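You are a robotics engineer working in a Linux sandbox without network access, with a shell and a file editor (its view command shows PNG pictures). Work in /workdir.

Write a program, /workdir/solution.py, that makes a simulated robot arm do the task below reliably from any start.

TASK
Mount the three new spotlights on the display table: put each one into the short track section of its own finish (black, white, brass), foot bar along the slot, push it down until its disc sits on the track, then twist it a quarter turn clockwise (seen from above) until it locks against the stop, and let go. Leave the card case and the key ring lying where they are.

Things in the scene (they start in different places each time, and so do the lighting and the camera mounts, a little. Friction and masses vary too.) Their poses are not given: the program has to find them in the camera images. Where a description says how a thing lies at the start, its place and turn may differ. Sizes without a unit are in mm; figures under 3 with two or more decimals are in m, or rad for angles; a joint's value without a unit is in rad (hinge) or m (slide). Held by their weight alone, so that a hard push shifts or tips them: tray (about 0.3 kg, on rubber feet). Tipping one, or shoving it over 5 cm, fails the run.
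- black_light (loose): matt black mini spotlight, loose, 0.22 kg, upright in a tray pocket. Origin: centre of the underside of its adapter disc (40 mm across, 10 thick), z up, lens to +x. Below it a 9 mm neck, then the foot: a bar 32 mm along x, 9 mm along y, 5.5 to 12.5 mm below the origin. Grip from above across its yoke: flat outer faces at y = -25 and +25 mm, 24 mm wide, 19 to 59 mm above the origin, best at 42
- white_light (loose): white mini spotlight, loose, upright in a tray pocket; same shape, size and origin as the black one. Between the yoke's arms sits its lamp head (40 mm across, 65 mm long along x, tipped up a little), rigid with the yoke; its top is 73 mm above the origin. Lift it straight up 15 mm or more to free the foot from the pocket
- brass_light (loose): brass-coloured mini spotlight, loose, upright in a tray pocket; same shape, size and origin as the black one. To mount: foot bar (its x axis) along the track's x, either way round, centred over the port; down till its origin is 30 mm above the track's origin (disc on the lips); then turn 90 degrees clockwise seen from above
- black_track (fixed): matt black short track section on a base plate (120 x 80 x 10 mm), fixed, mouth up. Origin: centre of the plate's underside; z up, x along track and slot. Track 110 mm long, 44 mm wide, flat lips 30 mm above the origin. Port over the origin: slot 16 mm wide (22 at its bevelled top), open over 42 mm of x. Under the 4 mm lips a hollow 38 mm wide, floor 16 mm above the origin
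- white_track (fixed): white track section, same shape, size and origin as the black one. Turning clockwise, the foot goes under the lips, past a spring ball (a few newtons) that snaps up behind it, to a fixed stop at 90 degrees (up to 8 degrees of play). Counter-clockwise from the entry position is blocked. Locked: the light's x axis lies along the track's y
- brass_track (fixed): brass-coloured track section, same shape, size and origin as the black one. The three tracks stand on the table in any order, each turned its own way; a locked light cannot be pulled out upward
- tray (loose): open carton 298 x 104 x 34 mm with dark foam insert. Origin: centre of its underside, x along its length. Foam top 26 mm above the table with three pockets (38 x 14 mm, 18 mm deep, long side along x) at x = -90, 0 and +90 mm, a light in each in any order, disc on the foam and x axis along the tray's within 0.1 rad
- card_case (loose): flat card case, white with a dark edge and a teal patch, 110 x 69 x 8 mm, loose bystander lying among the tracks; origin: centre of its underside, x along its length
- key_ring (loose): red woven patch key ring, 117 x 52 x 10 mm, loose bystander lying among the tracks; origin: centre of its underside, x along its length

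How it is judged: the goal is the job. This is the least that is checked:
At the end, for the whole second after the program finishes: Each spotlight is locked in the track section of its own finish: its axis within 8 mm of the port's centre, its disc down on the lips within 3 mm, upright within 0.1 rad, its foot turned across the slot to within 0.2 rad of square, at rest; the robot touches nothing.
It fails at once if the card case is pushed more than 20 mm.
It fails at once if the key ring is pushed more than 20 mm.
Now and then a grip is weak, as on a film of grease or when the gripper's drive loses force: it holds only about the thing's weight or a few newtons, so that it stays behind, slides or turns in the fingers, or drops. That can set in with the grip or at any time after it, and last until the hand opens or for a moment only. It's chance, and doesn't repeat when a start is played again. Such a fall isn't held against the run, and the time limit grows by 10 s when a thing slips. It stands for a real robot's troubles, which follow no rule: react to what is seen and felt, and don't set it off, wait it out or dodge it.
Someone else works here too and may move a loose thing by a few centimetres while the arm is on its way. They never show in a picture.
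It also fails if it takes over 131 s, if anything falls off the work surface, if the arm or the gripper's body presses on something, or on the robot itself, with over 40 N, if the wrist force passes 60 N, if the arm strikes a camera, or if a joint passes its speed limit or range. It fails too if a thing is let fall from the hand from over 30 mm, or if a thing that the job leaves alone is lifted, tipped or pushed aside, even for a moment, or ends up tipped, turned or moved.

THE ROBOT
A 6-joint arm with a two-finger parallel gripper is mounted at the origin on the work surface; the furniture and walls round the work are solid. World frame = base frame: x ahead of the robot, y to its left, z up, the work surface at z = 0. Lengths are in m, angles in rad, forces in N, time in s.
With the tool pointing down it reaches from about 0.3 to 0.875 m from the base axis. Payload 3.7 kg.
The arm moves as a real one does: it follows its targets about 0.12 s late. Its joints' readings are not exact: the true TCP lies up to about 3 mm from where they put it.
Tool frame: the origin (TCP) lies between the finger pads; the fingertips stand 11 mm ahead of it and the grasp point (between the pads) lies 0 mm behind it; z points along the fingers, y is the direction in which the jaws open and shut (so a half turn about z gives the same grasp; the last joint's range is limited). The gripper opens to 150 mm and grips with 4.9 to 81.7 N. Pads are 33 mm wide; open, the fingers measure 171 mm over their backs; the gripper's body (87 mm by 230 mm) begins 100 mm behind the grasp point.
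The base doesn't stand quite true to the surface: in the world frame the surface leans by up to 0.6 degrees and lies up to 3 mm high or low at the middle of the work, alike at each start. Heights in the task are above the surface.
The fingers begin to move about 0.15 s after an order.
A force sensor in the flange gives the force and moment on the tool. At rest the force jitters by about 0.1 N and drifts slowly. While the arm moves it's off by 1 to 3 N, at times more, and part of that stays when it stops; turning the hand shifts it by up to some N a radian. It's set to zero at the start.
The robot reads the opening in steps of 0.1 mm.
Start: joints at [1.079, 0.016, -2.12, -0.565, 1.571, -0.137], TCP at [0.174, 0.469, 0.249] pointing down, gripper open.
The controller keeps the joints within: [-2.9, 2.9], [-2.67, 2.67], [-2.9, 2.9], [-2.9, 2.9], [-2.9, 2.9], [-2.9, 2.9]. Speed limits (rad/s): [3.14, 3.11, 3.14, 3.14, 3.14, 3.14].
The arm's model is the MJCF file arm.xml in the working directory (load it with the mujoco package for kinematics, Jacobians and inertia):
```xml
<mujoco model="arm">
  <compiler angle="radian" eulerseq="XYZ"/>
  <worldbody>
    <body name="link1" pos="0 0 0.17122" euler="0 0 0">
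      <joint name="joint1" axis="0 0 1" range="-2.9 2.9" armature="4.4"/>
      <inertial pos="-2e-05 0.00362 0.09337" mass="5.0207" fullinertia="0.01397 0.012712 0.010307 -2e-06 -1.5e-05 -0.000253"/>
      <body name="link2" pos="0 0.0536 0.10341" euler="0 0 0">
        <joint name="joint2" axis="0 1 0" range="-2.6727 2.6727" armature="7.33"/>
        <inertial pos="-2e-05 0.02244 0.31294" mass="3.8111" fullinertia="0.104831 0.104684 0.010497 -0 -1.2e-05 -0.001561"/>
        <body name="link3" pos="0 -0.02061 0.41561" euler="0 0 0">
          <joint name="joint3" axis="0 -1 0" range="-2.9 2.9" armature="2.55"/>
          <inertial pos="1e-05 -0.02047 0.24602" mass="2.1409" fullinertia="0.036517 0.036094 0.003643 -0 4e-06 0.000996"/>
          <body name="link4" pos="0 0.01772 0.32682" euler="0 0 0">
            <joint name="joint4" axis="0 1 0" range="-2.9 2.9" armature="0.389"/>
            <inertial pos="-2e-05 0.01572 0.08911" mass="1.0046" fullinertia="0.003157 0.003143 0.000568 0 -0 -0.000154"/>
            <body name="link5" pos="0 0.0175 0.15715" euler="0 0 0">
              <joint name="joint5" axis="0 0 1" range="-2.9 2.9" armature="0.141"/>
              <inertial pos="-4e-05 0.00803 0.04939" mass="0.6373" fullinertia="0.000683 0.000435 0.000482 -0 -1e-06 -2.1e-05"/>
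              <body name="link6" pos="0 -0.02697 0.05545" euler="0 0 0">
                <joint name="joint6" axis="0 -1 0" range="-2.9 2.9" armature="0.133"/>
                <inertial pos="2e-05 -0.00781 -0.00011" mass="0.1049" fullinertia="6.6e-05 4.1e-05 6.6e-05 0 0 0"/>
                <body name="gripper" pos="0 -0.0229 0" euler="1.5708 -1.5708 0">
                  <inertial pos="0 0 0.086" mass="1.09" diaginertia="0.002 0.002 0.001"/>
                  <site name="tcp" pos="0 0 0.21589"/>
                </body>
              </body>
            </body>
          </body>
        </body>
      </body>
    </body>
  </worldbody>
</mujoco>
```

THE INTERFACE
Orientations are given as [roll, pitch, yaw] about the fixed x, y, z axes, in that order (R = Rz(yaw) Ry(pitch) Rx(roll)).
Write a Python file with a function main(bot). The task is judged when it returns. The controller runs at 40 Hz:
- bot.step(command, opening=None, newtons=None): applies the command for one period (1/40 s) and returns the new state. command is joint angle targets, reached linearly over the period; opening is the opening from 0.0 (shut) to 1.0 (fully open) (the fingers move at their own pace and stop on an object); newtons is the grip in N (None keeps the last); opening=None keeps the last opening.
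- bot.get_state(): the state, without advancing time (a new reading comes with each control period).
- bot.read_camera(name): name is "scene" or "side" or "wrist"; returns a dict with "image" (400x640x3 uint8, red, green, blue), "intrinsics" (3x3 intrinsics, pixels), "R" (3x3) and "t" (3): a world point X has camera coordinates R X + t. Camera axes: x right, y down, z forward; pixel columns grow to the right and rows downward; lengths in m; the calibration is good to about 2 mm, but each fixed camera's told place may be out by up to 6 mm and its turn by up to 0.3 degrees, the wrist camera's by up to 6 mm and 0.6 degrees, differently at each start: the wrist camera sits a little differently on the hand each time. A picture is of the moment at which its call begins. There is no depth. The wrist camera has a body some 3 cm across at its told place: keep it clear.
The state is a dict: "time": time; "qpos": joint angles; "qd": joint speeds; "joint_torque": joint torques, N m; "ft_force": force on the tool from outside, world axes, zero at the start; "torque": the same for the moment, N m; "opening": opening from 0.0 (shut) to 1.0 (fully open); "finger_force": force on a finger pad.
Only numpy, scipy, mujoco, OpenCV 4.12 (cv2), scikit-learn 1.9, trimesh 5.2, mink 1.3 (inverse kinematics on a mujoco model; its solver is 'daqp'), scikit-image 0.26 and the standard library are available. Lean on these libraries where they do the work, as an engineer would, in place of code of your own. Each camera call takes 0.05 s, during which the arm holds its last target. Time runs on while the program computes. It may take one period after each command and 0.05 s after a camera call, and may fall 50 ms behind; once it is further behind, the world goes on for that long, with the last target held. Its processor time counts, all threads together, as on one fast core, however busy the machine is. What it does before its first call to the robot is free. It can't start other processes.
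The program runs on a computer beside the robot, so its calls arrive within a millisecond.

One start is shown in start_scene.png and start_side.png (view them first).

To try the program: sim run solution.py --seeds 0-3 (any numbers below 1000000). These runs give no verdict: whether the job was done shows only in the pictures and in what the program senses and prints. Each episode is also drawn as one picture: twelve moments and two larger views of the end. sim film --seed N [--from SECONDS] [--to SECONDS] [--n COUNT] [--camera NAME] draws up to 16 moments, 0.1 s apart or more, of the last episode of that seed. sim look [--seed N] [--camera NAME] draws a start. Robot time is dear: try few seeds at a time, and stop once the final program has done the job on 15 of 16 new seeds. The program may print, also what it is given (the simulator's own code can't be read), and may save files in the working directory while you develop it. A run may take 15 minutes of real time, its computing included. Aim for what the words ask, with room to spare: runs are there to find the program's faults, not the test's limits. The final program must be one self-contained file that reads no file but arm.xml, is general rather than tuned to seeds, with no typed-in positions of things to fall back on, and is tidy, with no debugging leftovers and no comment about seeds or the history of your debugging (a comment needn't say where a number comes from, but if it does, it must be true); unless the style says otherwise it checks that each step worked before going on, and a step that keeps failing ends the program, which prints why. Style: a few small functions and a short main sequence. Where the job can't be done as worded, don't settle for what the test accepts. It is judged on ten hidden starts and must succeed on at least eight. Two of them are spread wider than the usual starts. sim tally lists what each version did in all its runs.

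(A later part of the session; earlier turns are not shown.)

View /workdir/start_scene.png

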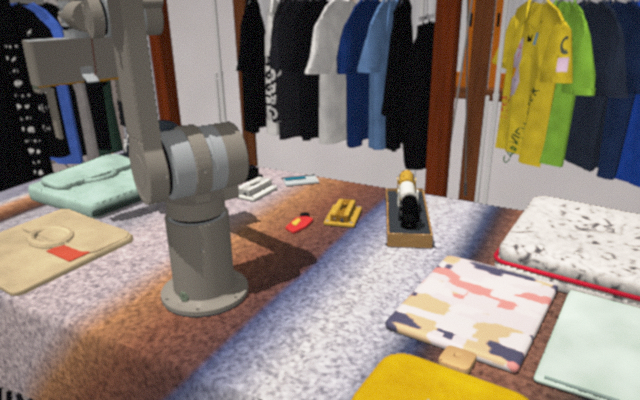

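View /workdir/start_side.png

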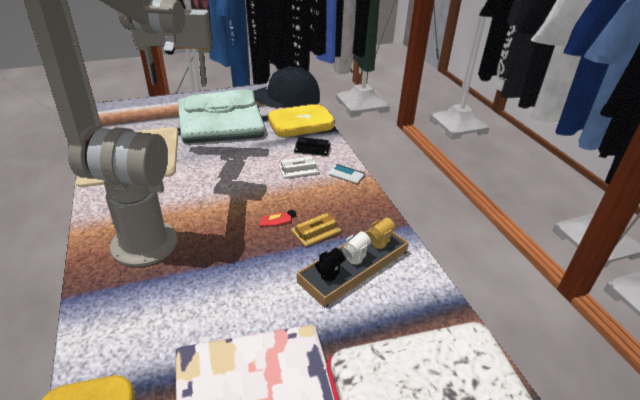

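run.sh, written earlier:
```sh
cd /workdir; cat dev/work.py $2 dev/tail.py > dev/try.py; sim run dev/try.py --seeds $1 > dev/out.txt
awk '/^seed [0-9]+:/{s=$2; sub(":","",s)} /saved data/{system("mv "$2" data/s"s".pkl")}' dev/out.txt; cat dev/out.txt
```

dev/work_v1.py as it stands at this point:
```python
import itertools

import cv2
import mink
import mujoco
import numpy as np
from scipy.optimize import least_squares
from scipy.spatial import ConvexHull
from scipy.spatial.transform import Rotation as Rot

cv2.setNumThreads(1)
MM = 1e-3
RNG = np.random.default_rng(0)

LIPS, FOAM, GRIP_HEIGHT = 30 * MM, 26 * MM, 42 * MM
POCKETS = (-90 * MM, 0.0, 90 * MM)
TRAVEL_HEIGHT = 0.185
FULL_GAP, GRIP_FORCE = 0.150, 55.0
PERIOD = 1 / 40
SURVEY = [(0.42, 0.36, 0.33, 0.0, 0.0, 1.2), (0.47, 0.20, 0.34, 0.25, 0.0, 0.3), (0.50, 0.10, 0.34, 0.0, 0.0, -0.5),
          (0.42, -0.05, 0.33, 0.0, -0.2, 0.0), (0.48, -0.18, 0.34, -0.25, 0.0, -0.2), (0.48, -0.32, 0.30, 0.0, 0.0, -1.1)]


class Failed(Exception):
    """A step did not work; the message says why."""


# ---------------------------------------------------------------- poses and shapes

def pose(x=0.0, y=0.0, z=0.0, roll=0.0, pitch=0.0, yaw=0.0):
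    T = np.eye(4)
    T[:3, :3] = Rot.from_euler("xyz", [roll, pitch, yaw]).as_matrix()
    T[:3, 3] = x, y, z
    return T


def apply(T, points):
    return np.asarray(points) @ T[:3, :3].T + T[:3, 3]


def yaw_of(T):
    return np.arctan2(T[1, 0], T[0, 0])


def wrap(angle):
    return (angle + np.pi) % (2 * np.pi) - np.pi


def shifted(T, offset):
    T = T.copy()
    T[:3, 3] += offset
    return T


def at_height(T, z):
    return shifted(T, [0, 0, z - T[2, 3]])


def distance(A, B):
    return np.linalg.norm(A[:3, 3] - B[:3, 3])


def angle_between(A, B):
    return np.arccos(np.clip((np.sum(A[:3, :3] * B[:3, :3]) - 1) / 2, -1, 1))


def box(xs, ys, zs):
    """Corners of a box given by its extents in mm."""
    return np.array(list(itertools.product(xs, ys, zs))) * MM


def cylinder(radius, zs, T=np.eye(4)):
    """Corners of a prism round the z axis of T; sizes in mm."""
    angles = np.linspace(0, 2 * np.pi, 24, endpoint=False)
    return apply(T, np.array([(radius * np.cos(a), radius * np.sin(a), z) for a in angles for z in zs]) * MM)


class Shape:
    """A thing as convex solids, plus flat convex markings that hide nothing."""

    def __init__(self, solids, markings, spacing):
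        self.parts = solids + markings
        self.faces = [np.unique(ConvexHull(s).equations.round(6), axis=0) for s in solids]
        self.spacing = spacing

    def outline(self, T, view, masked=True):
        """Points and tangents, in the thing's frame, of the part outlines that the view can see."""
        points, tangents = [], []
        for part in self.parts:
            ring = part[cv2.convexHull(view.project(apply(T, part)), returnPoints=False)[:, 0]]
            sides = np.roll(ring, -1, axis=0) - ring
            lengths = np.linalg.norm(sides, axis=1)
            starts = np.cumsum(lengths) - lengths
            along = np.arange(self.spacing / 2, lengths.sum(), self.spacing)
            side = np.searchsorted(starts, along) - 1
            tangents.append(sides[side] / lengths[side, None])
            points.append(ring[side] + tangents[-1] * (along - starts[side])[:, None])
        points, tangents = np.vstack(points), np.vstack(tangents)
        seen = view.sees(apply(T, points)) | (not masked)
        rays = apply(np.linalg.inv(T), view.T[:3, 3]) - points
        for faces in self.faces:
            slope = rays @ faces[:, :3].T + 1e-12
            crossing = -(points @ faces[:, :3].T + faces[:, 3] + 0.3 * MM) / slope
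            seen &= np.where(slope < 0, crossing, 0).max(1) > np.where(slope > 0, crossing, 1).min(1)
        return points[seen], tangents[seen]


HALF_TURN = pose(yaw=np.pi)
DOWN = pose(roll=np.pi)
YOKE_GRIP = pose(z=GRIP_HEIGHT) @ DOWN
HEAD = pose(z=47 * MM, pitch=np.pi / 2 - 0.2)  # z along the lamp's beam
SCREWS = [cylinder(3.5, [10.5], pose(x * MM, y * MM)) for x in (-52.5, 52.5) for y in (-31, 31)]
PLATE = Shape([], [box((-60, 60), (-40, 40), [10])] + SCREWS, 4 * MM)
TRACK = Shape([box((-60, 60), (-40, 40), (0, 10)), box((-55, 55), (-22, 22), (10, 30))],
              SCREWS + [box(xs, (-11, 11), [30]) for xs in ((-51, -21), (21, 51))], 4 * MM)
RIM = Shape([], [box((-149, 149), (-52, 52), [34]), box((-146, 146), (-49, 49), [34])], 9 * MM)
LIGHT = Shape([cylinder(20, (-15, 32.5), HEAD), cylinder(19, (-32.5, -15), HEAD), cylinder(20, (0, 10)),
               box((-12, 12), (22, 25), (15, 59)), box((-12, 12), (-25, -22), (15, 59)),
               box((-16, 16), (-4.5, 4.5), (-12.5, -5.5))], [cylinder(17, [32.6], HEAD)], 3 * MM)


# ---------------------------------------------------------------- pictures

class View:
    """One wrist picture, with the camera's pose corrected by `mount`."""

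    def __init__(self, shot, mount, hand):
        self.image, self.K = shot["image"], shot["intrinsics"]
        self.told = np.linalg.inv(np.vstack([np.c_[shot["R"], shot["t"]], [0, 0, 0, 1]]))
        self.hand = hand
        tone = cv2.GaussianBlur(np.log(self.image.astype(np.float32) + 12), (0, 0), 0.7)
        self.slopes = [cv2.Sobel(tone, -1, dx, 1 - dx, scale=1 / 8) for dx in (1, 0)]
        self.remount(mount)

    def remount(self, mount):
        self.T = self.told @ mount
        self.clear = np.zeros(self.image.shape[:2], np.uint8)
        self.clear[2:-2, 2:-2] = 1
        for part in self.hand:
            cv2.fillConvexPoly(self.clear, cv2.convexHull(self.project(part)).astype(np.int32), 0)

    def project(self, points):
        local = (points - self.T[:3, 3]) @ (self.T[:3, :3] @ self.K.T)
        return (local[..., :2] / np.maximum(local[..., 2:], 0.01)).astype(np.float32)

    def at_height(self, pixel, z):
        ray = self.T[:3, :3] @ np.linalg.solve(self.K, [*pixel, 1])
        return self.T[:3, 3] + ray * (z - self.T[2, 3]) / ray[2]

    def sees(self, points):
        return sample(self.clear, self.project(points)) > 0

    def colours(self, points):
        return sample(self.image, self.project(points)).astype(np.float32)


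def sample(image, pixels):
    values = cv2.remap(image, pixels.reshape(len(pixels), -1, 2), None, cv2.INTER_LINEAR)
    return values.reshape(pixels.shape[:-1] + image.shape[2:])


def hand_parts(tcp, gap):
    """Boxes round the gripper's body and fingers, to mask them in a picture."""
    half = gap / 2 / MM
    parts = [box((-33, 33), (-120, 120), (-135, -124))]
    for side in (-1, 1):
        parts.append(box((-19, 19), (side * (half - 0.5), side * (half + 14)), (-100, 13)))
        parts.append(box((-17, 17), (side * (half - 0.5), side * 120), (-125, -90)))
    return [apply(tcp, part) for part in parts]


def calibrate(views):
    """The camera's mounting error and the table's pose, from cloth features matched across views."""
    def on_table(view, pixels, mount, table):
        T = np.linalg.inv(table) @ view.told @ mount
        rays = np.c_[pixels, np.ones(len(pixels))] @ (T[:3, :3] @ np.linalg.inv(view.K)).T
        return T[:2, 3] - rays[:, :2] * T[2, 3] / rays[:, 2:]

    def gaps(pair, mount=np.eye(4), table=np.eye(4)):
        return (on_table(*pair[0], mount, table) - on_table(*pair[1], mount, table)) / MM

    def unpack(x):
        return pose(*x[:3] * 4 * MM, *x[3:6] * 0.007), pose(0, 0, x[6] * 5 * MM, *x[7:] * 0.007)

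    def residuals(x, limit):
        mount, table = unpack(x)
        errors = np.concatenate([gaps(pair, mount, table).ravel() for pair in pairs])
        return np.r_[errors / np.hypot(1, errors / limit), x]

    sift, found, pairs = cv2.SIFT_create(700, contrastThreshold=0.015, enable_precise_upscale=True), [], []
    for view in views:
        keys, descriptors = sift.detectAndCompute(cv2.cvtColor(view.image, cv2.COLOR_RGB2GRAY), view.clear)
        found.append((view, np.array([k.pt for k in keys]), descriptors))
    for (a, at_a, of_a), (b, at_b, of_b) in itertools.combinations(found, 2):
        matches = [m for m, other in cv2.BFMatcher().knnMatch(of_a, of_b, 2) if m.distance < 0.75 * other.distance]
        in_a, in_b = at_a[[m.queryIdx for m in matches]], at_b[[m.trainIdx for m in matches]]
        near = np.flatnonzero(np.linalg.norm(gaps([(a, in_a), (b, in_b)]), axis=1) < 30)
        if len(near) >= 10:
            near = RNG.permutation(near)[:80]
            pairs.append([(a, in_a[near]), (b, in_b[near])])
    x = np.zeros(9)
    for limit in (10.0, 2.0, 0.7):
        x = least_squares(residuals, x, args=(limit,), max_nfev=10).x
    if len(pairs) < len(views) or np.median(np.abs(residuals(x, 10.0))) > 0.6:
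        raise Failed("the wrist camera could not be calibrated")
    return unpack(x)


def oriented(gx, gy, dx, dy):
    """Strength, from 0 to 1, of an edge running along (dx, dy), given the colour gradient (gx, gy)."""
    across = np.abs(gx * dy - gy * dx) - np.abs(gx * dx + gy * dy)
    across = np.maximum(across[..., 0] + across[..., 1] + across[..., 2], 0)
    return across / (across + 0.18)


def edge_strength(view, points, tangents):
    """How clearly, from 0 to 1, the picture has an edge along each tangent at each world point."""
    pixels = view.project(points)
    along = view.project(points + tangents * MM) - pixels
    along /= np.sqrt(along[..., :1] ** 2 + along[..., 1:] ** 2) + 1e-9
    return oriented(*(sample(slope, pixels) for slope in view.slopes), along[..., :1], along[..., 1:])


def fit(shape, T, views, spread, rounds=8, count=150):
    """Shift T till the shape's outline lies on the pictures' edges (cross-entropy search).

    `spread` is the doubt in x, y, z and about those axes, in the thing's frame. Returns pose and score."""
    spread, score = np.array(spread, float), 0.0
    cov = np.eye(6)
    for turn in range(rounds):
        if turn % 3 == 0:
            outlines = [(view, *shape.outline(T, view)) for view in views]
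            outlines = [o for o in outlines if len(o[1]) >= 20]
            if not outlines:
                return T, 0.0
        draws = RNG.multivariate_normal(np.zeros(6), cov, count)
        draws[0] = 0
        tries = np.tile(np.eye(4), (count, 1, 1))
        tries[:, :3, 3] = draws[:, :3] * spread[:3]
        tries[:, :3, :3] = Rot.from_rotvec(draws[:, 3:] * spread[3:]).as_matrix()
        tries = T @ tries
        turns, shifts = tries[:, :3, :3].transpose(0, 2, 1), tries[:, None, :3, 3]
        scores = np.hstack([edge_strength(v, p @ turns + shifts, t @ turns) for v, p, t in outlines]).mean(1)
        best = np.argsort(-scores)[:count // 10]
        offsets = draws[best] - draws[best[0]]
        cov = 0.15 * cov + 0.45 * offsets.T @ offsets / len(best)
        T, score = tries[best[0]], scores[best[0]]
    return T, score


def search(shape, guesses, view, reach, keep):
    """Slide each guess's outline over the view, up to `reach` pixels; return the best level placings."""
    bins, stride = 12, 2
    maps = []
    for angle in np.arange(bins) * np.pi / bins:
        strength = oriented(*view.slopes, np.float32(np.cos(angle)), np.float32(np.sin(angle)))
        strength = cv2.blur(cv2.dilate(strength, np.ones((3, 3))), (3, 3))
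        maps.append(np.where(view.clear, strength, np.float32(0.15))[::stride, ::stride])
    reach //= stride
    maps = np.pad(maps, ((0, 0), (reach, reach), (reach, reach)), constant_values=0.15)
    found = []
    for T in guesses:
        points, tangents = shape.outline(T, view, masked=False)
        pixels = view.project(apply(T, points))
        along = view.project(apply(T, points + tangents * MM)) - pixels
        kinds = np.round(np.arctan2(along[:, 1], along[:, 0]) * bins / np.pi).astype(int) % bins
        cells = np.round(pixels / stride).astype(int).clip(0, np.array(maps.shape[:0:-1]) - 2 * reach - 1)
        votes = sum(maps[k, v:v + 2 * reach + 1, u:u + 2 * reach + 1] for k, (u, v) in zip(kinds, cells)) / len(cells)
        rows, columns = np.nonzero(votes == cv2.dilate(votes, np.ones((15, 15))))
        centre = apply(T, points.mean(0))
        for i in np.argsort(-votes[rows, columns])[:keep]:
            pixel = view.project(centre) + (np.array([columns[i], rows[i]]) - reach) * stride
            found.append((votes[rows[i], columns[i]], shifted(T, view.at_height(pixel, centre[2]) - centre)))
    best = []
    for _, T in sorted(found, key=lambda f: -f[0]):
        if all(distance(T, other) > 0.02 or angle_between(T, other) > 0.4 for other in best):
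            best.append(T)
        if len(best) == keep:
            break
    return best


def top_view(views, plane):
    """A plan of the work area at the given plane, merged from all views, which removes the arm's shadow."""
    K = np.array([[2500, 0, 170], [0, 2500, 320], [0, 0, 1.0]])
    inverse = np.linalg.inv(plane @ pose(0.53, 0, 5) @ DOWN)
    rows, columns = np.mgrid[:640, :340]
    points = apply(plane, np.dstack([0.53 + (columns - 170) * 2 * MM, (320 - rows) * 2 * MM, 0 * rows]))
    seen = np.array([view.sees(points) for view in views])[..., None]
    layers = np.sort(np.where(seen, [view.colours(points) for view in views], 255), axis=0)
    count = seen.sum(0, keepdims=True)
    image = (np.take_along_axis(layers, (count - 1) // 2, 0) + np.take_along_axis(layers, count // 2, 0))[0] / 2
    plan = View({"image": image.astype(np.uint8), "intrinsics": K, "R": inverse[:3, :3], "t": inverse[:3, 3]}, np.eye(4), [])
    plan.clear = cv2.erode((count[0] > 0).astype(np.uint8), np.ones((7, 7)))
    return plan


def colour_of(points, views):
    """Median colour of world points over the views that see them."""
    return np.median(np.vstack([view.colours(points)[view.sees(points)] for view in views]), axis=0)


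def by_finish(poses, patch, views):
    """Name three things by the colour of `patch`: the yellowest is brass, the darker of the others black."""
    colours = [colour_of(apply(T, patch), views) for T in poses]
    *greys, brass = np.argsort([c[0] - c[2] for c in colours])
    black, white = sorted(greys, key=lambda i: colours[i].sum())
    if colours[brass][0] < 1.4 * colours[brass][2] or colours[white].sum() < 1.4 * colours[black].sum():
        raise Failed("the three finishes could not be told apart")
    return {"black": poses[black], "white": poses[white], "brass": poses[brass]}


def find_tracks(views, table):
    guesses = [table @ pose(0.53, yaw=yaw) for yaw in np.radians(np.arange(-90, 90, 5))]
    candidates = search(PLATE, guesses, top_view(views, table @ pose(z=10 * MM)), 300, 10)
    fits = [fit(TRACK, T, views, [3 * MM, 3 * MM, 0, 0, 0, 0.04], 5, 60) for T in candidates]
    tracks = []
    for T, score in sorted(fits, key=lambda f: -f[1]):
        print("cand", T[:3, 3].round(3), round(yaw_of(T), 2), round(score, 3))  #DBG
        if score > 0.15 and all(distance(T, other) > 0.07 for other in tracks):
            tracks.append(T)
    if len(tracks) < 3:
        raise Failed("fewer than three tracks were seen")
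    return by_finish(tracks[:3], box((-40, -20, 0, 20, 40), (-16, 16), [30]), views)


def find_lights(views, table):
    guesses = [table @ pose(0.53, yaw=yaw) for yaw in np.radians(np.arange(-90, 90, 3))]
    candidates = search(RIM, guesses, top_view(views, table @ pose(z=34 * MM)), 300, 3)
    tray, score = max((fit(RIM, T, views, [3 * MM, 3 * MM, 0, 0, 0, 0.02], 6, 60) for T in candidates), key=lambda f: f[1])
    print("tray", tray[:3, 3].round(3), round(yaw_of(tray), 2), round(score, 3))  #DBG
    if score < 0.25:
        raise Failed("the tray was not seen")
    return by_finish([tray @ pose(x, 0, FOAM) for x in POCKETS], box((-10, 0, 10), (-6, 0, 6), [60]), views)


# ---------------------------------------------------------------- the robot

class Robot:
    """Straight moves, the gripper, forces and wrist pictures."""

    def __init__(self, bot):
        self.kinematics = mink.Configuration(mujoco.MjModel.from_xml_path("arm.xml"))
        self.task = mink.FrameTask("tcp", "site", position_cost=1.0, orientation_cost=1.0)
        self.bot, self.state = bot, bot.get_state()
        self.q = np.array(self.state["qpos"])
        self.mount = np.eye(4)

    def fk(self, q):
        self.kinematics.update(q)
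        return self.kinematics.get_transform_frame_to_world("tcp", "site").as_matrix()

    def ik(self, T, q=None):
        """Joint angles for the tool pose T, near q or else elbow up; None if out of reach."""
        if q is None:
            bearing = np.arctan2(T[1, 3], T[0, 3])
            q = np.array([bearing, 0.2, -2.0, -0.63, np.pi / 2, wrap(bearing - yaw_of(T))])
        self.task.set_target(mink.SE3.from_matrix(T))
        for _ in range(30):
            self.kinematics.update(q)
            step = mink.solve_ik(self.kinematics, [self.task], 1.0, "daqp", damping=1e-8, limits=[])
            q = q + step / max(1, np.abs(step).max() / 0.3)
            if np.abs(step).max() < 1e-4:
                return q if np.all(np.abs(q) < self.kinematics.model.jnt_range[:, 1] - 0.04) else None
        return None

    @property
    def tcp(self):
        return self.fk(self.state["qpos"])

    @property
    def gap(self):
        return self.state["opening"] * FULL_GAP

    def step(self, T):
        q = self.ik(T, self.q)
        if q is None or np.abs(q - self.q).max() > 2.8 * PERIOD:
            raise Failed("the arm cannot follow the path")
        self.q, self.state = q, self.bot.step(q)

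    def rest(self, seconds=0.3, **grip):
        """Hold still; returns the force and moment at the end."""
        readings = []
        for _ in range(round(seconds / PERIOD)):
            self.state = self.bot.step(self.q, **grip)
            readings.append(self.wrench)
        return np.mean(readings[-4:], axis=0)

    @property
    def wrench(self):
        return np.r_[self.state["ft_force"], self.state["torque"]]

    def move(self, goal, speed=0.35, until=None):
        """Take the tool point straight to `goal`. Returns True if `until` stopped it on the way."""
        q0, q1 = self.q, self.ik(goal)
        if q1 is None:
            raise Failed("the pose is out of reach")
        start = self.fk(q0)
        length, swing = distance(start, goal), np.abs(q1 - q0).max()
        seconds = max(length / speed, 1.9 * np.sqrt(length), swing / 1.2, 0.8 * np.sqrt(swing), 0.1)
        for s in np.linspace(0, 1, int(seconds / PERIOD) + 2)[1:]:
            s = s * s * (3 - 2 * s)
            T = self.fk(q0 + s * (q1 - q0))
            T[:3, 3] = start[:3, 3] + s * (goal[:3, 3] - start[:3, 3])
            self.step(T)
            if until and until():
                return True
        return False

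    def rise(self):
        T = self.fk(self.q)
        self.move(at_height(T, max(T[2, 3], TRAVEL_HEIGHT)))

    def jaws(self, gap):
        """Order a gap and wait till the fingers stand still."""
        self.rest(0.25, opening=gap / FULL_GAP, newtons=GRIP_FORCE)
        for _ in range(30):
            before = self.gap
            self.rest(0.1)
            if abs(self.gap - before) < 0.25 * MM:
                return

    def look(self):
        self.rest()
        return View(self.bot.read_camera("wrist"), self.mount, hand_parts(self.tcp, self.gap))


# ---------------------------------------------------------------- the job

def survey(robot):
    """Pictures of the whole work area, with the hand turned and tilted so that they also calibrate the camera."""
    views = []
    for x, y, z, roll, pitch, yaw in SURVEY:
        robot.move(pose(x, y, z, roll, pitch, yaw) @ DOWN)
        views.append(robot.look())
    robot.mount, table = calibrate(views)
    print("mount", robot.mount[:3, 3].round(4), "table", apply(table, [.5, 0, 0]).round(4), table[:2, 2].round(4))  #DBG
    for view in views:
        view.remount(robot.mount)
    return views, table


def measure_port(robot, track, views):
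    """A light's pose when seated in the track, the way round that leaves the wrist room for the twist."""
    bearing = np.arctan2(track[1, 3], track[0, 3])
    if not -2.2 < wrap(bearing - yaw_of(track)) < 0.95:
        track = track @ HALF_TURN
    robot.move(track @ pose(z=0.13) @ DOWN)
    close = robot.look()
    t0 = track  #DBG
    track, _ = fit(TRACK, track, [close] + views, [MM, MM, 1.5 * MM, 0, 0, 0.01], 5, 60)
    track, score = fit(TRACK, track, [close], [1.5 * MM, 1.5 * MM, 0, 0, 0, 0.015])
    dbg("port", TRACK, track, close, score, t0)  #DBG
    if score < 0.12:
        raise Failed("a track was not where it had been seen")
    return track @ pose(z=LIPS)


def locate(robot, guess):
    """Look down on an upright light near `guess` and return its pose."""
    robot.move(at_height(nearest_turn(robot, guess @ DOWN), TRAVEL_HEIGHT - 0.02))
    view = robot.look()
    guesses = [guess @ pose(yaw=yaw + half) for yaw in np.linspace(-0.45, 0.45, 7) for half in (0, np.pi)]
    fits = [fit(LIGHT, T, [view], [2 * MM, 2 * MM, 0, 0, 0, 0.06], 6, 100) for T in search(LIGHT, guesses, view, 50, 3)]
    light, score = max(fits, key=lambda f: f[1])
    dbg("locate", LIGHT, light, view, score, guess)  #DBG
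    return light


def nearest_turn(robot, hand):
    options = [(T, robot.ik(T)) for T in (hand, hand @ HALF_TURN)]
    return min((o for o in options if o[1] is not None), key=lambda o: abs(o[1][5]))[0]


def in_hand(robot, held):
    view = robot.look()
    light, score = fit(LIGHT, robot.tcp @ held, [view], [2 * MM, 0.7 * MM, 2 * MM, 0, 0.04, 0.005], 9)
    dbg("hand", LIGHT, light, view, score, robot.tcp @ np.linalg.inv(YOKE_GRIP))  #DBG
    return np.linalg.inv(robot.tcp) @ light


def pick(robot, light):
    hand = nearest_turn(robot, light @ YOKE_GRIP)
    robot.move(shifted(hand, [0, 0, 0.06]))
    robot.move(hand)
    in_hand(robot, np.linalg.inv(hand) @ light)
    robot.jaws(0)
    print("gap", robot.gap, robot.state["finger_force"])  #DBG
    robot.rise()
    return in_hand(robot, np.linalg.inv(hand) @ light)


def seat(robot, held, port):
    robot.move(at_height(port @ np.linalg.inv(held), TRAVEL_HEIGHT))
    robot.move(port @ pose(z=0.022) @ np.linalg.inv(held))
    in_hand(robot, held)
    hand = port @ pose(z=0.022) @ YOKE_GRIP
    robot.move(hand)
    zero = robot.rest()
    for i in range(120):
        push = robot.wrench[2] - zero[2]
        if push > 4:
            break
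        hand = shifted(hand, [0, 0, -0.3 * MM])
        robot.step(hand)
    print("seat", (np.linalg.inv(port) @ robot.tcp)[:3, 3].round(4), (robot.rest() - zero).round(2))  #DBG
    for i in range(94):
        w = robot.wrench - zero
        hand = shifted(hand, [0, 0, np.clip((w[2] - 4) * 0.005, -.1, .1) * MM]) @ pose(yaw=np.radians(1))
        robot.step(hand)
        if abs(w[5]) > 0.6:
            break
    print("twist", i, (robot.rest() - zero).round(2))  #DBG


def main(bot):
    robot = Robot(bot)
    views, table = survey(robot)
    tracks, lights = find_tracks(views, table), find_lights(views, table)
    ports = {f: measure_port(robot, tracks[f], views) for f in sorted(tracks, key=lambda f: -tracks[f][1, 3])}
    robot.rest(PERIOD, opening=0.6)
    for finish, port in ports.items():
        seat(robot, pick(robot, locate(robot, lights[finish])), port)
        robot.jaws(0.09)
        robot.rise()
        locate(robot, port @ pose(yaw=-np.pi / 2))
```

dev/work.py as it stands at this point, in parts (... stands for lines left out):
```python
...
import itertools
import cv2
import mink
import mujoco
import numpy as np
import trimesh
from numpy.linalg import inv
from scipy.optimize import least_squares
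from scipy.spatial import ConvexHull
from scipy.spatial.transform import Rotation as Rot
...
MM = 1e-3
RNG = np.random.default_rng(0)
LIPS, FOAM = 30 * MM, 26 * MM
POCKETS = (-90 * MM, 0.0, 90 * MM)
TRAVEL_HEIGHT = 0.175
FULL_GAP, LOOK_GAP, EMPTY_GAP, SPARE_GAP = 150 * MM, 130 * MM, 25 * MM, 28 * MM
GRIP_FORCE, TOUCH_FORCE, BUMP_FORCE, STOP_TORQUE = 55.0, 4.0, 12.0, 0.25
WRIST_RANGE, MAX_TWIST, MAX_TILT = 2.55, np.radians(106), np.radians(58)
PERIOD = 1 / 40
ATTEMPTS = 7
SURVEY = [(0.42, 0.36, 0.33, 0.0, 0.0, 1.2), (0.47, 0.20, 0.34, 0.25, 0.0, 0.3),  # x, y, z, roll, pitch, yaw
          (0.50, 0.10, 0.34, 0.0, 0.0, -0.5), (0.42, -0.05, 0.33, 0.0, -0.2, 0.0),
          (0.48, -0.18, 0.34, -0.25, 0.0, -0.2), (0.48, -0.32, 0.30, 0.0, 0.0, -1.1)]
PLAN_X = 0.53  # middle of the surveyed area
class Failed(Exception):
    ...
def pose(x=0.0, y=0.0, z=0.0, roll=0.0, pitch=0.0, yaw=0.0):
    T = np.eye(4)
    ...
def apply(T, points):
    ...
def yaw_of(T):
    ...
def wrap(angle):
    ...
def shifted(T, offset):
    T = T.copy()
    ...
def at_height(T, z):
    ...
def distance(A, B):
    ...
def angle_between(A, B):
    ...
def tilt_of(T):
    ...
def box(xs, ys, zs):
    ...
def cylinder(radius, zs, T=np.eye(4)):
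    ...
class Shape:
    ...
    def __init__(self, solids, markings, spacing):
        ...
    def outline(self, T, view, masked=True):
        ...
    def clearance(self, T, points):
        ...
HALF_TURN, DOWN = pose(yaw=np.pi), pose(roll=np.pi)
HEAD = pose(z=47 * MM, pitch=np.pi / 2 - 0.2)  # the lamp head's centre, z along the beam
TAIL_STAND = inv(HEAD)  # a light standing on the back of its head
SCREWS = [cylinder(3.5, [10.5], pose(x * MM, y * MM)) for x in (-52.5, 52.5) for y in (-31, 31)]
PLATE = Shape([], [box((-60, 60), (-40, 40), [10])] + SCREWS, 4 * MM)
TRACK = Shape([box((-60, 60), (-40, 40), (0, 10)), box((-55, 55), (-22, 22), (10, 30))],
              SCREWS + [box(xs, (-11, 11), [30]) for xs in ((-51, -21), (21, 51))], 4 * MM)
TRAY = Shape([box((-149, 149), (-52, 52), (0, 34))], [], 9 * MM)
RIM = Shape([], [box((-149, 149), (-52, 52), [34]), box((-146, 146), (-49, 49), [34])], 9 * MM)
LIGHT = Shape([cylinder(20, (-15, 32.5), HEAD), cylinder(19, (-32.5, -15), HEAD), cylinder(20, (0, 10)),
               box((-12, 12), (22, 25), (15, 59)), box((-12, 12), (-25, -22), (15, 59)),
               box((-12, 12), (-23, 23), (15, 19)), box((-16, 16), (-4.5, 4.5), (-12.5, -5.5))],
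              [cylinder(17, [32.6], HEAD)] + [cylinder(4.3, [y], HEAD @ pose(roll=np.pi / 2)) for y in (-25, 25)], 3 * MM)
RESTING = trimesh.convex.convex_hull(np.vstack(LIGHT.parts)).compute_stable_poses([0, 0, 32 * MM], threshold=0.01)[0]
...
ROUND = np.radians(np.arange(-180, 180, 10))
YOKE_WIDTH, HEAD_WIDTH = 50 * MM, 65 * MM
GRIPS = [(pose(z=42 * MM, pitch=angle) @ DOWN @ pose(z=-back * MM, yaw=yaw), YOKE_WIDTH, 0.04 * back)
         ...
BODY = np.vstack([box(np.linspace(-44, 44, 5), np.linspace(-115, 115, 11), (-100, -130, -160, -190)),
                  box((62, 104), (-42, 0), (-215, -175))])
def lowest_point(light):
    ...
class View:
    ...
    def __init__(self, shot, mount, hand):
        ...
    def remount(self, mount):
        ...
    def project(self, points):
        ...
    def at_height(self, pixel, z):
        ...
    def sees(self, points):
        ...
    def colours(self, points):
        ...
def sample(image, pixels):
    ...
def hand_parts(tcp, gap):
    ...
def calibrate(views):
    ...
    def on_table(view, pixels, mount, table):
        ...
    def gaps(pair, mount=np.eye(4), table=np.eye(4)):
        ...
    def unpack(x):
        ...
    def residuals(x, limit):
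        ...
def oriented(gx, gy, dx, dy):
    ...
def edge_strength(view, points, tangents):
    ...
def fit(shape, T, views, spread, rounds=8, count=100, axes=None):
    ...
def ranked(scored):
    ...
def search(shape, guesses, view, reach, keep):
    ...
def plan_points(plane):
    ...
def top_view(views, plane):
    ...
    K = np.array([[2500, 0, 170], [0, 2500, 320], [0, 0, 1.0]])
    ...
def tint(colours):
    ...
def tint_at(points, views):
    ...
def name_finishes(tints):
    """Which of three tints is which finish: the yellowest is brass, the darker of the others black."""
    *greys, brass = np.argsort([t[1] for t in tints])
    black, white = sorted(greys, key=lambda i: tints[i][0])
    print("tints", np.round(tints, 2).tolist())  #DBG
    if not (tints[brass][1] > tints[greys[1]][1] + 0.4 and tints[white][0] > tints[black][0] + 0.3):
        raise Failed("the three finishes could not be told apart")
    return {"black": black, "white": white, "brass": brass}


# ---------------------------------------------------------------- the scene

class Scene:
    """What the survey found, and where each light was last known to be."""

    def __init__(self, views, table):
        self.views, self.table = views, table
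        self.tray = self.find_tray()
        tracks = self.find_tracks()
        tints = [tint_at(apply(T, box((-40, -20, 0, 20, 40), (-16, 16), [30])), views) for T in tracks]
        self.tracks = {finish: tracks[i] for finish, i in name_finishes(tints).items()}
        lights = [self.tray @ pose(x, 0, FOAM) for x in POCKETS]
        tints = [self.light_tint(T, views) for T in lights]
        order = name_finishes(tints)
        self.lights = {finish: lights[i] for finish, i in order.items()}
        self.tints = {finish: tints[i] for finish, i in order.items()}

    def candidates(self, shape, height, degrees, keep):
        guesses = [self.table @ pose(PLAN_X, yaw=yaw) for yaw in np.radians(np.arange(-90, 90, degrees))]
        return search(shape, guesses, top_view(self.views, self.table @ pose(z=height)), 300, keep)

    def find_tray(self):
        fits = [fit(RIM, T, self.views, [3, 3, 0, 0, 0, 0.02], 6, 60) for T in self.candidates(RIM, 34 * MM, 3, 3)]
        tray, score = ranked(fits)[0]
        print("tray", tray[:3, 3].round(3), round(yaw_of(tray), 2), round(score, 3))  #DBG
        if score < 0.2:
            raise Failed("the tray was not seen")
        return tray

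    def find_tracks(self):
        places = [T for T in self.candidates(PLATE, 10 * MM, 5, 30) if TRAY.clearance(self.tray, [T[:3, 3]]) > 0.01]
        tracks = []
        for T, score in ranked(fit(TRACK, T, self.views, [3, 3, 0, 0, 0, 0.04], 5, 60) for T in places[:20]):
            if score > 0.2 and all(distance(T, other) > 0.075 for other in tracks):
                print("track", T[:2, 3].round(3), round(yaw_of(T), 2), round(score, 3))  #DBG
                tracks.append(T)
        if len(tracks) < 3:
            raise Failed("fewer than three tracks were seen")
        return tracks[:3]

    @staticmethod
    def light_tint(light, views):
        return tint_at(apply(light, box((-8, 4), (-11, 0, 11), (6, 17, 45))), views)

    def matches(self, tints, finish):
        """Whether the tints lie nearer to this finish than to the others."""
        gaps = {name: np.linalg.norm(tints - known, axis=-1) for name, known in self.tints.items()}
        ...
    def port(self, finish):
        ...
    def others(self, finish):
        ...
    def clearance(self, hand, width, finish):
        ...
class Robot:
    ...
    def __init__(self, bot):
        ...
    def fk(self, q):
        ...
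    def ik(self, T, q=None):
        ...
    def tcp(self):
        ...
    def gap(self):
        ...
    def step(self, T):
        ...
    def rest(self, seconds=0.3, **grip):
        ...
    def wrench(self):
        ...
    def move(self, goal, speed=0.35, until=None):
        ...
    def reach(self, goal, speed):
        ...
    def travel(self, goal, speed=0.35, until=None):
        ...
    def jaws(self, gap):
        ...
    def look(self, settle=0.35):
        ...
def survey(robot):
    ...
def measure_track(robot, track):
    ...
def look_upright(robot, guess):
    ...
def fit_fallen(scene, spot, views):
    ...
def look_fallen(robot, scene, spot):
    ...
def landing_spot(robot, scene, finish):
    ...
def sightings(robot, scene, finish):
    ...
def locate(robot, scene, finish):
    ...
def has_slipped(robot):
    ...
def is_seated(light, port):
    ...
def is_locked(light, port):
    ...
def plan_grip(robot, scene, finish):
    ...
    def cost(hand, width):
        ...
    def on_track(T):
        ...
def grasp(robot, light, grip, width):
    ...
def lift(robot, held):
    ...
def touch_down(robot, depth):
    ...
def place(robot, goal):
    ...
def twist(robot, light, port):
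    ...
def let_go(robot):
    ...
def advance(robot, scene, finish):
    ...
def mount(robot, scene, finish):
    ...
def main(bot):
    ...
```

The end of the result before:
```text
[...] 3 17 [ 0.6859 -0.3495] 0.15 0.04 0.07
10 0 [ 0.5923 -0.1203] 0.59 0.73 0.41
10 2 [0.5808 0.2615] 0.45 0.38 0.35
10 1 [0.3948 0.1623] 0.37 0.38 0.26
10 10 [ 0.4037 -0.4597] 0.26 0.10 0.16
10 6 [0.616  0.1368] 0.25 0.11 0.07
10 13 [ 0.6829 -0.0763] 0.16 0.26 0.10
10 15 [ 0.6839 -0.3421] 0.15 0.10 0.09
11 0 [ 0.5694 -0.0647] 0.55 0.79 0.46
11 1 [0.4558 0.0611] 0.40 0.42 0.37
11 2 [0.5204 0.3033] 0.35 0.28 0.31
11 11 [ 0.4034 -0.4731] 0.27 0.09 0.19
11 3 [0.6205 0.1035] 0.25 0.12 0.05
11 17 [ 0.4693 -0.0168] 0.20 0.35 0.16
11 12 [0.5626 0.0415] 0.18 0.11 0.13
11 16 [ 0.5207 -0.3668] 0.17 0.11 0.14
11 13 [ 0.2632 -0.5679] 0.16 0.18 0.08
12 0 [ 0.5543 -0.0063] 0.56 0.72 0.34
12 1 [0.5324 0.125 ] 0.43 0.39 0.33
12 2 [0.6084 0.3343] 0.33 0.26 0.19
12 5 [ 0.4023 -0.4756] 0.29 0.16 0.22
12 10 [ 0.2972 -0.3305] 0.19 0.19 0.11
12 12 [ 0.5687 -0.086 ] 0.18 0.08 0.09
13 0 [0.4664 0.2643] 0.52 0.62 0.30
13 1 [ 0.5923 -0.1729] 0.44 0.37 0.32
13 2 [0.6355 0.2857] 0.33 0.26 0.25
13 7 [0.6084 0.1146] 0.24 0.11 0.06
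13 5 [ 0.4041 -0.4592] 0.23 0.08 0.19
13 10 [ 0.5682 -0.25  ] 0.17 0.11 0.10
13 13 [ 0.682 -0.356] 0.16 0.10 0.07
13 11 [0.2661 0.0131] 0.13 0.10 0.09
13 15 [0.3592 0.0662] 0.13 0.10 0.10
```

```bash
cd /workdir; python - <<'E'
exec(open('dev/ed.py').read())
rep("              SCREWS + [box(xs, (-11, 11), [30]) for xs in ((-51, -21), (21, 51))], 4 * MM)","              3 * SCREWS + [box(xs, (-11, 11), [30]) for xs in ((-51, -21), (21, 51))], 4 * MM)  # screws count triple")
rep('''        tracks = []
        for T, score in ranked(fit(TRACK, T, self.views, [3, 3, 0, 0, 0, 0.04], 5, 60) for T in places[:20]):
            if score > 0.2 and''','''        fits = [fit(TRACK, T, self.views, [3, 3, 0, 0, 0, 0.04], 5, 60) for T in places[:20]]
        tracks = []
        for T, score in ranked((T, score - 0.3 * self.mottling(T)) for T, score in fits if score > 0):
            if score > 0.15 and''')
rep('''    @staticmethod
''','''    def mottling(self, track):
        """How much the hue varies over a supposed track: a real one has one finish all over."""
        points = apply(track, box(np.linspace(-48, 48, 9), np.linspace(-30, 30, 7), [10]))
        hues = tint(np.vstack([view.colours(points)[view.sees(points)] for view in self.views]))[:, 1]
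        return np.abs(hues - np.median(hues)).mean() if len(hues) else np.inf

    @staticmethod
''')
save()
E
cat > dev/inj_drop.py <<'E'

_step=Robot.step; _done=[]; _n=[0]
def _s(s,T):
    _step(s,T)
    if not _done and s.held is not None and T[2,3]>TRAVEL_HEIGHT-.002:
        _n[0]+=1
        if _n[0]>4+int(abs(s.mount[0,3])*1e7)%32:
            _done.append(1); print('INJECT drop',s.state['time'])
            s.bot.step(s.q,opening=.42); _n[0]=0
    elif _done==[1]:
        _n[0]+=1
        if _n[0]==7: s.bot.step(s.q,opening=0); _done.append(1)
E
bash dev/run.sh 20-23 dev/inj_drop.py | grep -v "tints\|near"
```

```text
seed 20: ran (78.41 s, 3.98 s of it while the program computed)
  peaks (forces smoothed over 0.04 s; joint_speed as a share of its limit): {'wrist_N': 45.71, 'joint_speed': 0.58}
  printed:
    tray [ 0.456 -0.298 -0.003] -0.1 0.543
    track [0.405 0.123] -0.04 0.531
    track [0.495 0.013] 0.24 0.479
    track [0.584 0.301] 0.5 0.361
    track [ 0.4   -0.483] -0.11 0.192
    track [ 0.498 -0.494] -0.09 0.19
    track [0.373 0.043] -0.06 0.179
      11.9 port score 0.47 d [-1.7 -1.5  0. ] [-0.  0.  0.]
      13.2 port score 0.55 d [-0.1 -0.3 -0. ] [ 0.   0.  -0.1]
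      14.4 port score 0.50 d [-0.6 -0.1 -0. ] [-0.   0.   0.2]
      fits [0.52, 0.52, 0.37, 0.26, 0.23, 0.2]
      16.4 locate score 0.52 d [0.5 0.7 0. ] [ 0.  -0.   2.1]
      plan 0.05 [0. 0. 0. 0.]
      20.1 slip? 0.3px 0.49 score 0.49 d [-0.6  0.  -0.4] [ 0.   0.5 -0. ]
      23.8 slip? 0.3px 0.56 score 0.56 d [-0.1 -0.1 -0.6] [ 0.   0.1 -0. ]
      25.3 slip? 0.6px 0.50 score 0.51 d [-0.7 -0.2 -1.7] [0.  0.3 0. ]
      place True 1.7 True
      twist 88.2 True [-8.07 -8.99 10.57 -0.86  2.67  0.29] 49.8
      fits [0.45, 0.45, 0.29, 0.28, 0.27, 0.21]
      31.5 locate score 0.45 d [-0.3  1.   0. ] [-0.   0.  -2.2]
      31.5 locked score 0.00 d [1.  0.3 0. ] [ -0.   -0.  -90.4]
    brass light: locked
      fits [0.58, 0.58, 0.4, 0.32, 0.28, 0.25]
      33.8 locate score 0.58 d [ 0.2  0.5 -0. ] [ 0.  -0.   3.4]
      plan 0.05 [0. 0. 0. 0.]
      37.5 slip? 0.3px 0.58 score 0.57 d [-0.  -0.1 -0.3] [-0.   0.1  0. ]
      40.4 slip? 0.5px 0.58 score 0.57 d [1.  0.2 0.4] [-0.  -0.9 -0. ]
      41.9 slip? 0.2px 0.54 score 0.54 d [ 0.  -0.1 -0.2] [-0.  -0.1 -0. ]
      place True -0.7 True
      twist 69.3 True [-7.86 -6.82 12.02 -0.34  2.2   0.28] 49.8
      fits [0.42, 0.41, 0.3, 0.29, 0.28, 0.24]
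      47.9 locate score 0.42 d [-1.8  4.9  0. ] [-0.   0.   0.8]
      twist 96.9 True [-4.14  0.23 -3.63  0.46  0.73  0.34] 49.8
      fits [0.46, 0.46, 0.35, 0.27, 0.24, 0.24]
      54.4 locate score 0.46 d [-1.1  0.  -0. ] [0. 0. 3.]
      54.4 locked score 0.00 d [ 0.1  1.1 -0. ] [  0.    0.  -93.9]
    black light: locked
      fits [0.54, 0.54, 0.39, 0.33, 0.32, 0.21]
      57.0 locate score 0.54 d [0.1 0.3 0. ] [-0.  -0.   0.3]
      plan 0.05 [0. 0. 0. 0.]
      60.6 slip? 0.5px 0.49 score 0.50 d [1.  0.1 1.9] [ 0.  -0.4  0. ]
      63.2 slip? 0.6px 0.47 score 0.46 d [1.4 0.  2. ] [-0.  -0.5 -0. ]
      64.6 slip? 0.5px 0.44 score 0.44 d [-0.3 -0.1  0.4] [-0.   0.5 -0. ]
      place True -0.2 True
      twist 82.5 True [-9.18 -6.46 12.64 -0.56  2.8   0.29] 50.0
      fits [0.38, 0.38, 0.32, 0.29, 0.28, 0.26]
      70.9 locate score 0.38 d [ 1.6 -0.8 -0. ] [-0.   0.  -4.3]
      twist 95.7 True [ 4.48  0.11 -4.08  0.18 -1.35  0.27] 49.8
      fits [0.37, 0.37, 0.28, 0.27, 0.26, 0.2]
      77.0 locate score 0.37 d [1.4 0.6 0. ] [0. 0. 1.]
      77.0 locked score 0.00 d [ 0.5 -1.5  0. ] [  0.    0.  -94.7]
    white light: locked
    all three lights are mounted
    saved data/r760525.pkl
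seed 21: ran (82.2 s, 3.9 s of it while the program computed)
  peaks (forces smoothed over 0.04 s; joint_speed as a share of its limit): {'wrist_N': 48.68, 'joint_speed': 0.57}
  printed:
    tray [ 0.458 -0.232 -0.003] 0.15 0.65
    track [ 0.445 -0.078] -0.07 0.555
    track [0.55  0.035] -0.09 0.385
    track [0.463 0.257] -0.3 0.309
    track [ 0.4   -0.482] -0.1 0.18
    track [ 0.547 -0.063] -1.65 0.177
      12.3 port score 0.33 d [-1.7 -0.2  0. ] [ 0.  -0.   0.5]
      14.8 port score 0.45 d [-1.5 -0.2 -0. ] [0.  0.  0.5]
      16.0 port score 0.62 d [0.2 0.  0. ] [-0.   0.   0.2]
      fits [0.52, 0.52, 0.39, 0.33, 0.31, 0.26]
      17.7 locate score 0.52 d [-0.5  0.8 -0. ] [0.  0.  1.4]
      plan 0.05 [0. 0. 0. 0.]
      23.8 slip? 0.8px 0.52 score 0.55 d [ 0.9 -0.1  1.3] [ 0.  -1.5  0. ]
      27.0 slip? 0.6px 0.45 score 0.47 d [ 0.3 -0.1  1.3] [ 0. -1.  0.]
      28.4 slip? 1.8px 0.45 score 0.46 d [ 3.6 -0.1 -0.7] [ 0. -3. -0.]
      place True -0.1 True
      fits [0.44, 0.44, 0.29, 0.29, 0.28, 0.19]
      35.0 locate score 0.44 d [-2.1 -0.5 -0. ] [-0.   0.   0.6]
      twist 96.8 True [-2.46  2.68 -0.13  0.98  1.04  0.31] 49.8
      fits [0.43, 0.43, 0.32, 0.26, 0.25, 0.22]
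      42.9 locate score 0.43 d [ 2.   2.3 -0. ] [-0.   0.   2.2]
      42.9 locked score 0.00 d [ 2.1 -2.2 -0. ] [ -0.    0.  -94.5]
    white light: locked
      fits [0.47, 0.47, 0.37, 0.34, 0.19, 0.17]
      44.9 locate score 0.47 d [ 0.3  0.6 -0. ] [-0.   0.   1.6]
      plan 0.05 [0. 0. 0. 0.]
      48.5 slip? 0.2px 0.53 score 0.53 d [0.3 0.  0.1] [ 0.  -0.3  0. ]
      51.1 slip? 0.1px 0.50 score 0.50 d [-0.2  0.  -0.2] [-0.   0.2  0. ]
      52.6 slip? 0.1px 0.47 score 0.47 d [ 0.  -0.   0.1] [ 0.  0. -0.]
      place True 1.1 True
      twist 86.0 True [-21.03   3.27  23.15   0.76   4.97   0.33] 49.8
      fits [0.39, 0.39, 0.27, 0.25, 0.21, 0.21]
      58.8 locate score 0.39 d [-0.4  1.1 -0. ] [ 0.   0.  -3.5]
      58.8 locked score 0.00 d [ 1.1  0.4 -0. ] [ -0.   -0.  -89.5]
    brass light: locked
      fits [0.65, 0.65, 0.46, 0.39, 0.33, 0.29]
      61.2 locate score 0.65 d [-0.3  1.1 -0. ] [-0.   0.  -1.4]
      plan 0.05 [0. 0. 0. 0.]
      64.9 slip? 1.4px 0.66 score 0.68 d [3.3 0.3 2. ] [ 0.  -2.7 -0. ]
      66.9 slip? 0.8px 0.67 score 0.69 d [ 1.7 -0.   1.1] [-0.  -1.7  0. ]
      68.4 slip? 0.7px 0.63 score 0.65 d [1.6 0.2 1.1] [ 0.  -1.6 -0. ]
      place True -0.9 True
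      twist 80.1 True [-11.46   2.04  13.11   0.47   2.53   0.25] 49.8
      fits [0.55, 0.55, 0.38, 0.34, 0.33, 0.31]
      74.6 locate score 0.55 d [ 1.1 -0.5  0. ] [-0.  -0.  -2.2]
      twist 97.7 True [-3.51  0.2   0.32  0.05  1.14  0.26] 50.7
      fits [0.61, 0.61, 0.38, 0.35, 0.31, 0.29]
      80.8 locate score 0.61 d [1.4 0.6 0. ] [-0.  -0.   5.6]
      80.8 locked score 0.00 d [ 0.4 -1.5  0. ] [ -0.   -0.  -92.1]
    black light: locked
    all three lights are mounted
    saved data/r536510.pkl
seed 22: ran (85.46 s, 3.78 s of it while the program computed)
  peaks (forces smoothed over 0.04 s; joint_speed as a share of its limit): {'wrist_N': 44.64, 'joint_speed': 0.57}
  printed:
    tray [ 0.425 -0.282 -0.003] 0.23 0.649
    track [0.427 0.085] -0.38 0.627
    track [ 0.603 -0.005] 0.07 0.372
    track [0.556 0.352] -0.11 0.315
    track [ 0.402 -0.474] -0.13 0.169
      12.3 port score 0.37 d [-2.5 -0.1 -0. ] [-0.   0.  -0.3]
      15.2 port score 0.64 d [-0.1  0.4  0. ] [0.  0.  0.1]
      16.4 port score 0.46 d [-1.7 -0.3  0. ] [-0.   0.   0.2]
      fits [0.55, 0.55, 0.42, 0.31, 0.3, 0.26]
      18.6 locate score 0.55 d [0.6 0.4 0. ] [-0.   0.  -1.4]
      plan 0.05 [0. 0. 0. 0.]
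      24.7 slip? 0.5px 0.57 score 0.58 d [0.6 0.  0.7] [ 0.  -0.9  0. ]
      28.7 slip? 0.4px 0.43 score 0.44 d [ 0.8 -0.1  0.2] [ 0.  -0.9 -0. ]
      30.2 slip? 1.6px 0.39 score 0.40 d [ 3.6  0.2 -1. ] [ 0. -3. -0.]
      place True 1.8 True
      fits [0.43, 0.43, 0.33, 0.29, 0.26, 0.26]
      36.6 locate score 0.43 d [-3. -1. -0.] [-0.   0.  -0.7]
      twist 96.3 True [-6.81  2.51  1.14  0.75  1.33  0.36] 49.8
      fits [0.39, 0.39, 0.27, 0.25, 0.25, 0.24]
      44.4 locate score 0.39 d [ 3.   2.2 -0. ] [ 0.   0.  -0.3]
      44.4 locked score 0.00 d [ 1.9 -3.2 -0. ] [  0.    0.  -96.6]
    white light: locked
      fits [0.66, 0.66, 0.45, 0.45, 0.36, 0.32]
      46.8 locate score 0.66 d [0.5 0.7 0. ] [-0.   0.   2.5]
      plan 0.05 [0. 0. 0. 0.]
      50.5 slip? 0.3px 0.68 score 0.68 d [ 0.1 -0.  -0.5] [-0.  -0.4  0. ]
      53.2 slip? 0.9px 0.70 score 0.70 d [ 1.7 -0.1  0.7] [ 0.  -1.8  0. ]
      54.7 slip? 0.8px 0.70 score 0.71 d [ 0.9  0.  -0.4] [ 0.  -1.3  0. ]
      place True -0.3 True
      twist 76.5 True [-10.5    2.23  16.61   0.46   3.01   0.27] 49.8
      fits [0.64, 0.64, 0.44, 0.35, 0.33, 0.32]
      60.9 locate score 0.64 d [-4.   2.8 -0. ] [-0.  -0.   0.7]
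      twist 97.0 True [-1.83  1.98 -4.48  0.85  0.76  0.33] 49.8
      fits [0.65, 0.65, 0.42, 0.39, 0.38, 0.32]
      67.3 locate score 0.65 d [-0.6 -0.4  0. ] [-0.  0.  3.]
      67.3 locked score 0.00 d [-0.3  0.6  0. ] [  0.   0. -94.]
    black light: locked
      fits [0.56, 0.56, 0.39, 0.37, 0.29, 0.2]
      70.3 locate score 0.56 d [ 0.7  1.  -0. ] [-0.   0.   2.5]
      plan 0.05 [0. 0. 0. 0.]
      74.0 slip? 0.4px 0.59 score 0.59 d [-0.   0.   0.8] [-0.   0.3  0. ]
      76.3 slip? 0.4px 0.49 score 0.49 d [-0.3  0.   0.6] [0.  0.6 0. ]
      77.8 slip? 0.4px 0.51 score 0.52 d [-0.2 -0.   0.5] [-0.   0.5 -0. ]
      place True 1.0 True
      twist 86.0 True [-10.94   3.27  13.67   0.31   3.07   0.32] 49.8
      fits [0.42, 0.42, 0.31, 0.29, 0.25, 0.24]
      84.1 locate score 0.42 d [-0.   0.8 -0. ] [-0.   0.  -2.7]
      84.1 locked score 0.00 d [ 0.8  0.1 -0. ] [  0.    0.  -88.7]
    brass light: locked
    all three lights are mounted
    saved data/r966834.pkl
seed 23: ran (86.76 s, 3.96 s of it while the program computed)
  peaks (forces smoothed over 0.04 s; joint_speed as a share of its limit): {'wrist_N': 44.76, 'joint_speed': 0.59}
  printed:
    tray [ 0.416 -0.304 -0.003] -0.44 0.577
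    track [0.626 0.35 ] -0.58 0.552
    track [ 0.561 -0.107] 0.15 0.432
    track [0.446 0.272] 0.52 0.361
    track [0.586 0.278] -0.6 0.211
    track [ 0.402 -0.473] -0.08 0.173
      12.1 port score 0.64 d [-1.2  1.3 -0. ] [ 0.  -0.   0.3]
      14.2 port score 0.43 d [-0.7 -0.3  0. ] [-0.   0.   0.2]
      15.8 port score 0.55 d [-0.8 -0.   0. ] [0. 0. 0.]
      fits [0.65, 0.65, 0.45, 0.33, 0.31, 0.27]
      17.7 locate score 0.65 d [0.1 2.7 0. ] [ 0.  0. -1.]
      plan 0.05 [0. 0. 0. 0.]
      21.3 slip? 5.7px 0.40 score 0.63 d [-1.4  0.4 -9.7] [ 0.  -0.2  0. ]
    black light: it slid in the fingers on lifting
      fits [0.65, 0.63, 0.59, 0.45, 0.34, 0.28]
      24.9 locate score 0.65 d [-0.1 -0.5 -0. ] [ 0.  -0.   0.7]
      plan 0.05 [0. 0. 0. 0.]
      28.5 slip? 1.1px 0.68 score 0.66 d [2.4 0.  1.3] [ 0.  -1.9 -0. ]
      32.6 slip? 1.2px 0.68 score 0.65 d [ 2.4 -0.   0.8] [-0.  -2.4  0. ]
      34.0 slip? 0.2px 0.66 score 0.63 d [ 0.  -0.  -0.2] [-0.  -0.3 -0. ]
      place True 1.7 True
      twist 81.3 True [ 2.02 -1.34  1.04  0.19  0.51  0.25] 49.8
      fits [0.54, 0.54, 0.39, 0.33, 0.32, 0.29]
      40.1 locate score 0.54 d [ 5.5 -0.7 -0. ] [ 0.   0.  -0.6]
      twist 97.0 True [-5.28 -0.84  5.37  0.16  1.61  0.37] 49.8
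      fits [0.57, 0.57, 0.39, 0.35, 0.35, 0.3]
      46.4 locate score 0.57 d [ 0.7  1.8 -0. ] [-0.  -0.   3.3]
      46.4 locked score 0.00 d [ 1.7 -0.9 -0. ] [ -0.   -0.  -93.7]
    black light: locked
      fits [0.56, 0.56, 0.42, 0.3, 0.24, 0.23]
      48.9 locate score 0.56 d [0.3 2.9 0. ] [0.  0.  0.8]
      plan 0.05 [0. 0. 0. 0.]
      52.5 slip? 2.3px 0.46 score 0.48 d [ 3.2 -0.1 -0.3] [ 0.  -3.6 -0. ]
      55.9 slip? 0.3px 0.43 score 0.43 d [-0.3 -0.2 -0.9] [ 0.  -0.1  0. ]
      57.4 slip? 1.0px 0.41 score 0.39 d [ 1.4 -0.1 -0.2] [ 0.  -1.8  0. ]
      place True 0.9 True
      twist 82.4 True [-17.74  -8.09  17.39  -1.73   3.36   0.17] 50.0
      fits [0.33, 0.33, 0.25, 0.22, 0.22, 0.18]
      63.5 locate score 0.33 d [ 0.  -0.3  0. ] [ 0.   0.  -5.9]
      twist 96.3 True [ 5.43  2.   -4.32  0.72 -1.67  0.26] 49.8
      fits [0.35, 0.35, 0.3, 0.26, 0.24, 0.21]
      69.7 locate score 0.35 d [-0.1 -0.   0. ] [-0.   0.   2.3]
      69.7 locked score 0.00 d [-0.   0.1  0. ] [  0.  -0. -94.]
    white light: locked
      fits [0.53, 0.53, 0.37, 0.33, 0.28, 0.28]
      71.9 locate score 0.53 d [ 0.3  2.9 -0. ] [ 0.   0.  -0.3]
      plan 0.05 [0. 0. 0. 0.]
      75.5 slip? 0.1px 0.53 score 0.52 d [-0.1  0.1  0.2] [0.  0.1 0. ]
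      77.7 slip? 0.2px 0.50 score 0.50 d [-0.4 -0.  -0.2] [-0.   0.4  0. ]
      79.2 slip? 0.5px 0.51 score 0.50 d [-1.   0.  -0.7] [ 0.   0.6 -0. ]
      place True 1.4 True
      twist 86.0 True [-20.26  -0.46  16.81   0.3    3.93   0.14] 49.8
      fits [0.35, 0.35, 0.32, 0.28, 0.25, 0.23]
      85.4 locate score 0.35 d [ 1.5 -0.  -0. ] [ 0.   0.  -2.1]
      85.4 locked score 0.00 d [ 0.1 -1.5 -0. ] [  0.    0.  -88.1]
    brass light: locked
    all three lights are mounted
    saved data/r363009.pkl
seed 20 drawn, picture: /workdir/pics/film_16_20.png
seed 21 drawn, picture: /workdir/pics/film_16_21.png
seed 22 drawn, picture: /workdir/pics/film_16_22.png
seed 23 drawn, picture: /workdir/pics/film_16_23.png
4 run
```

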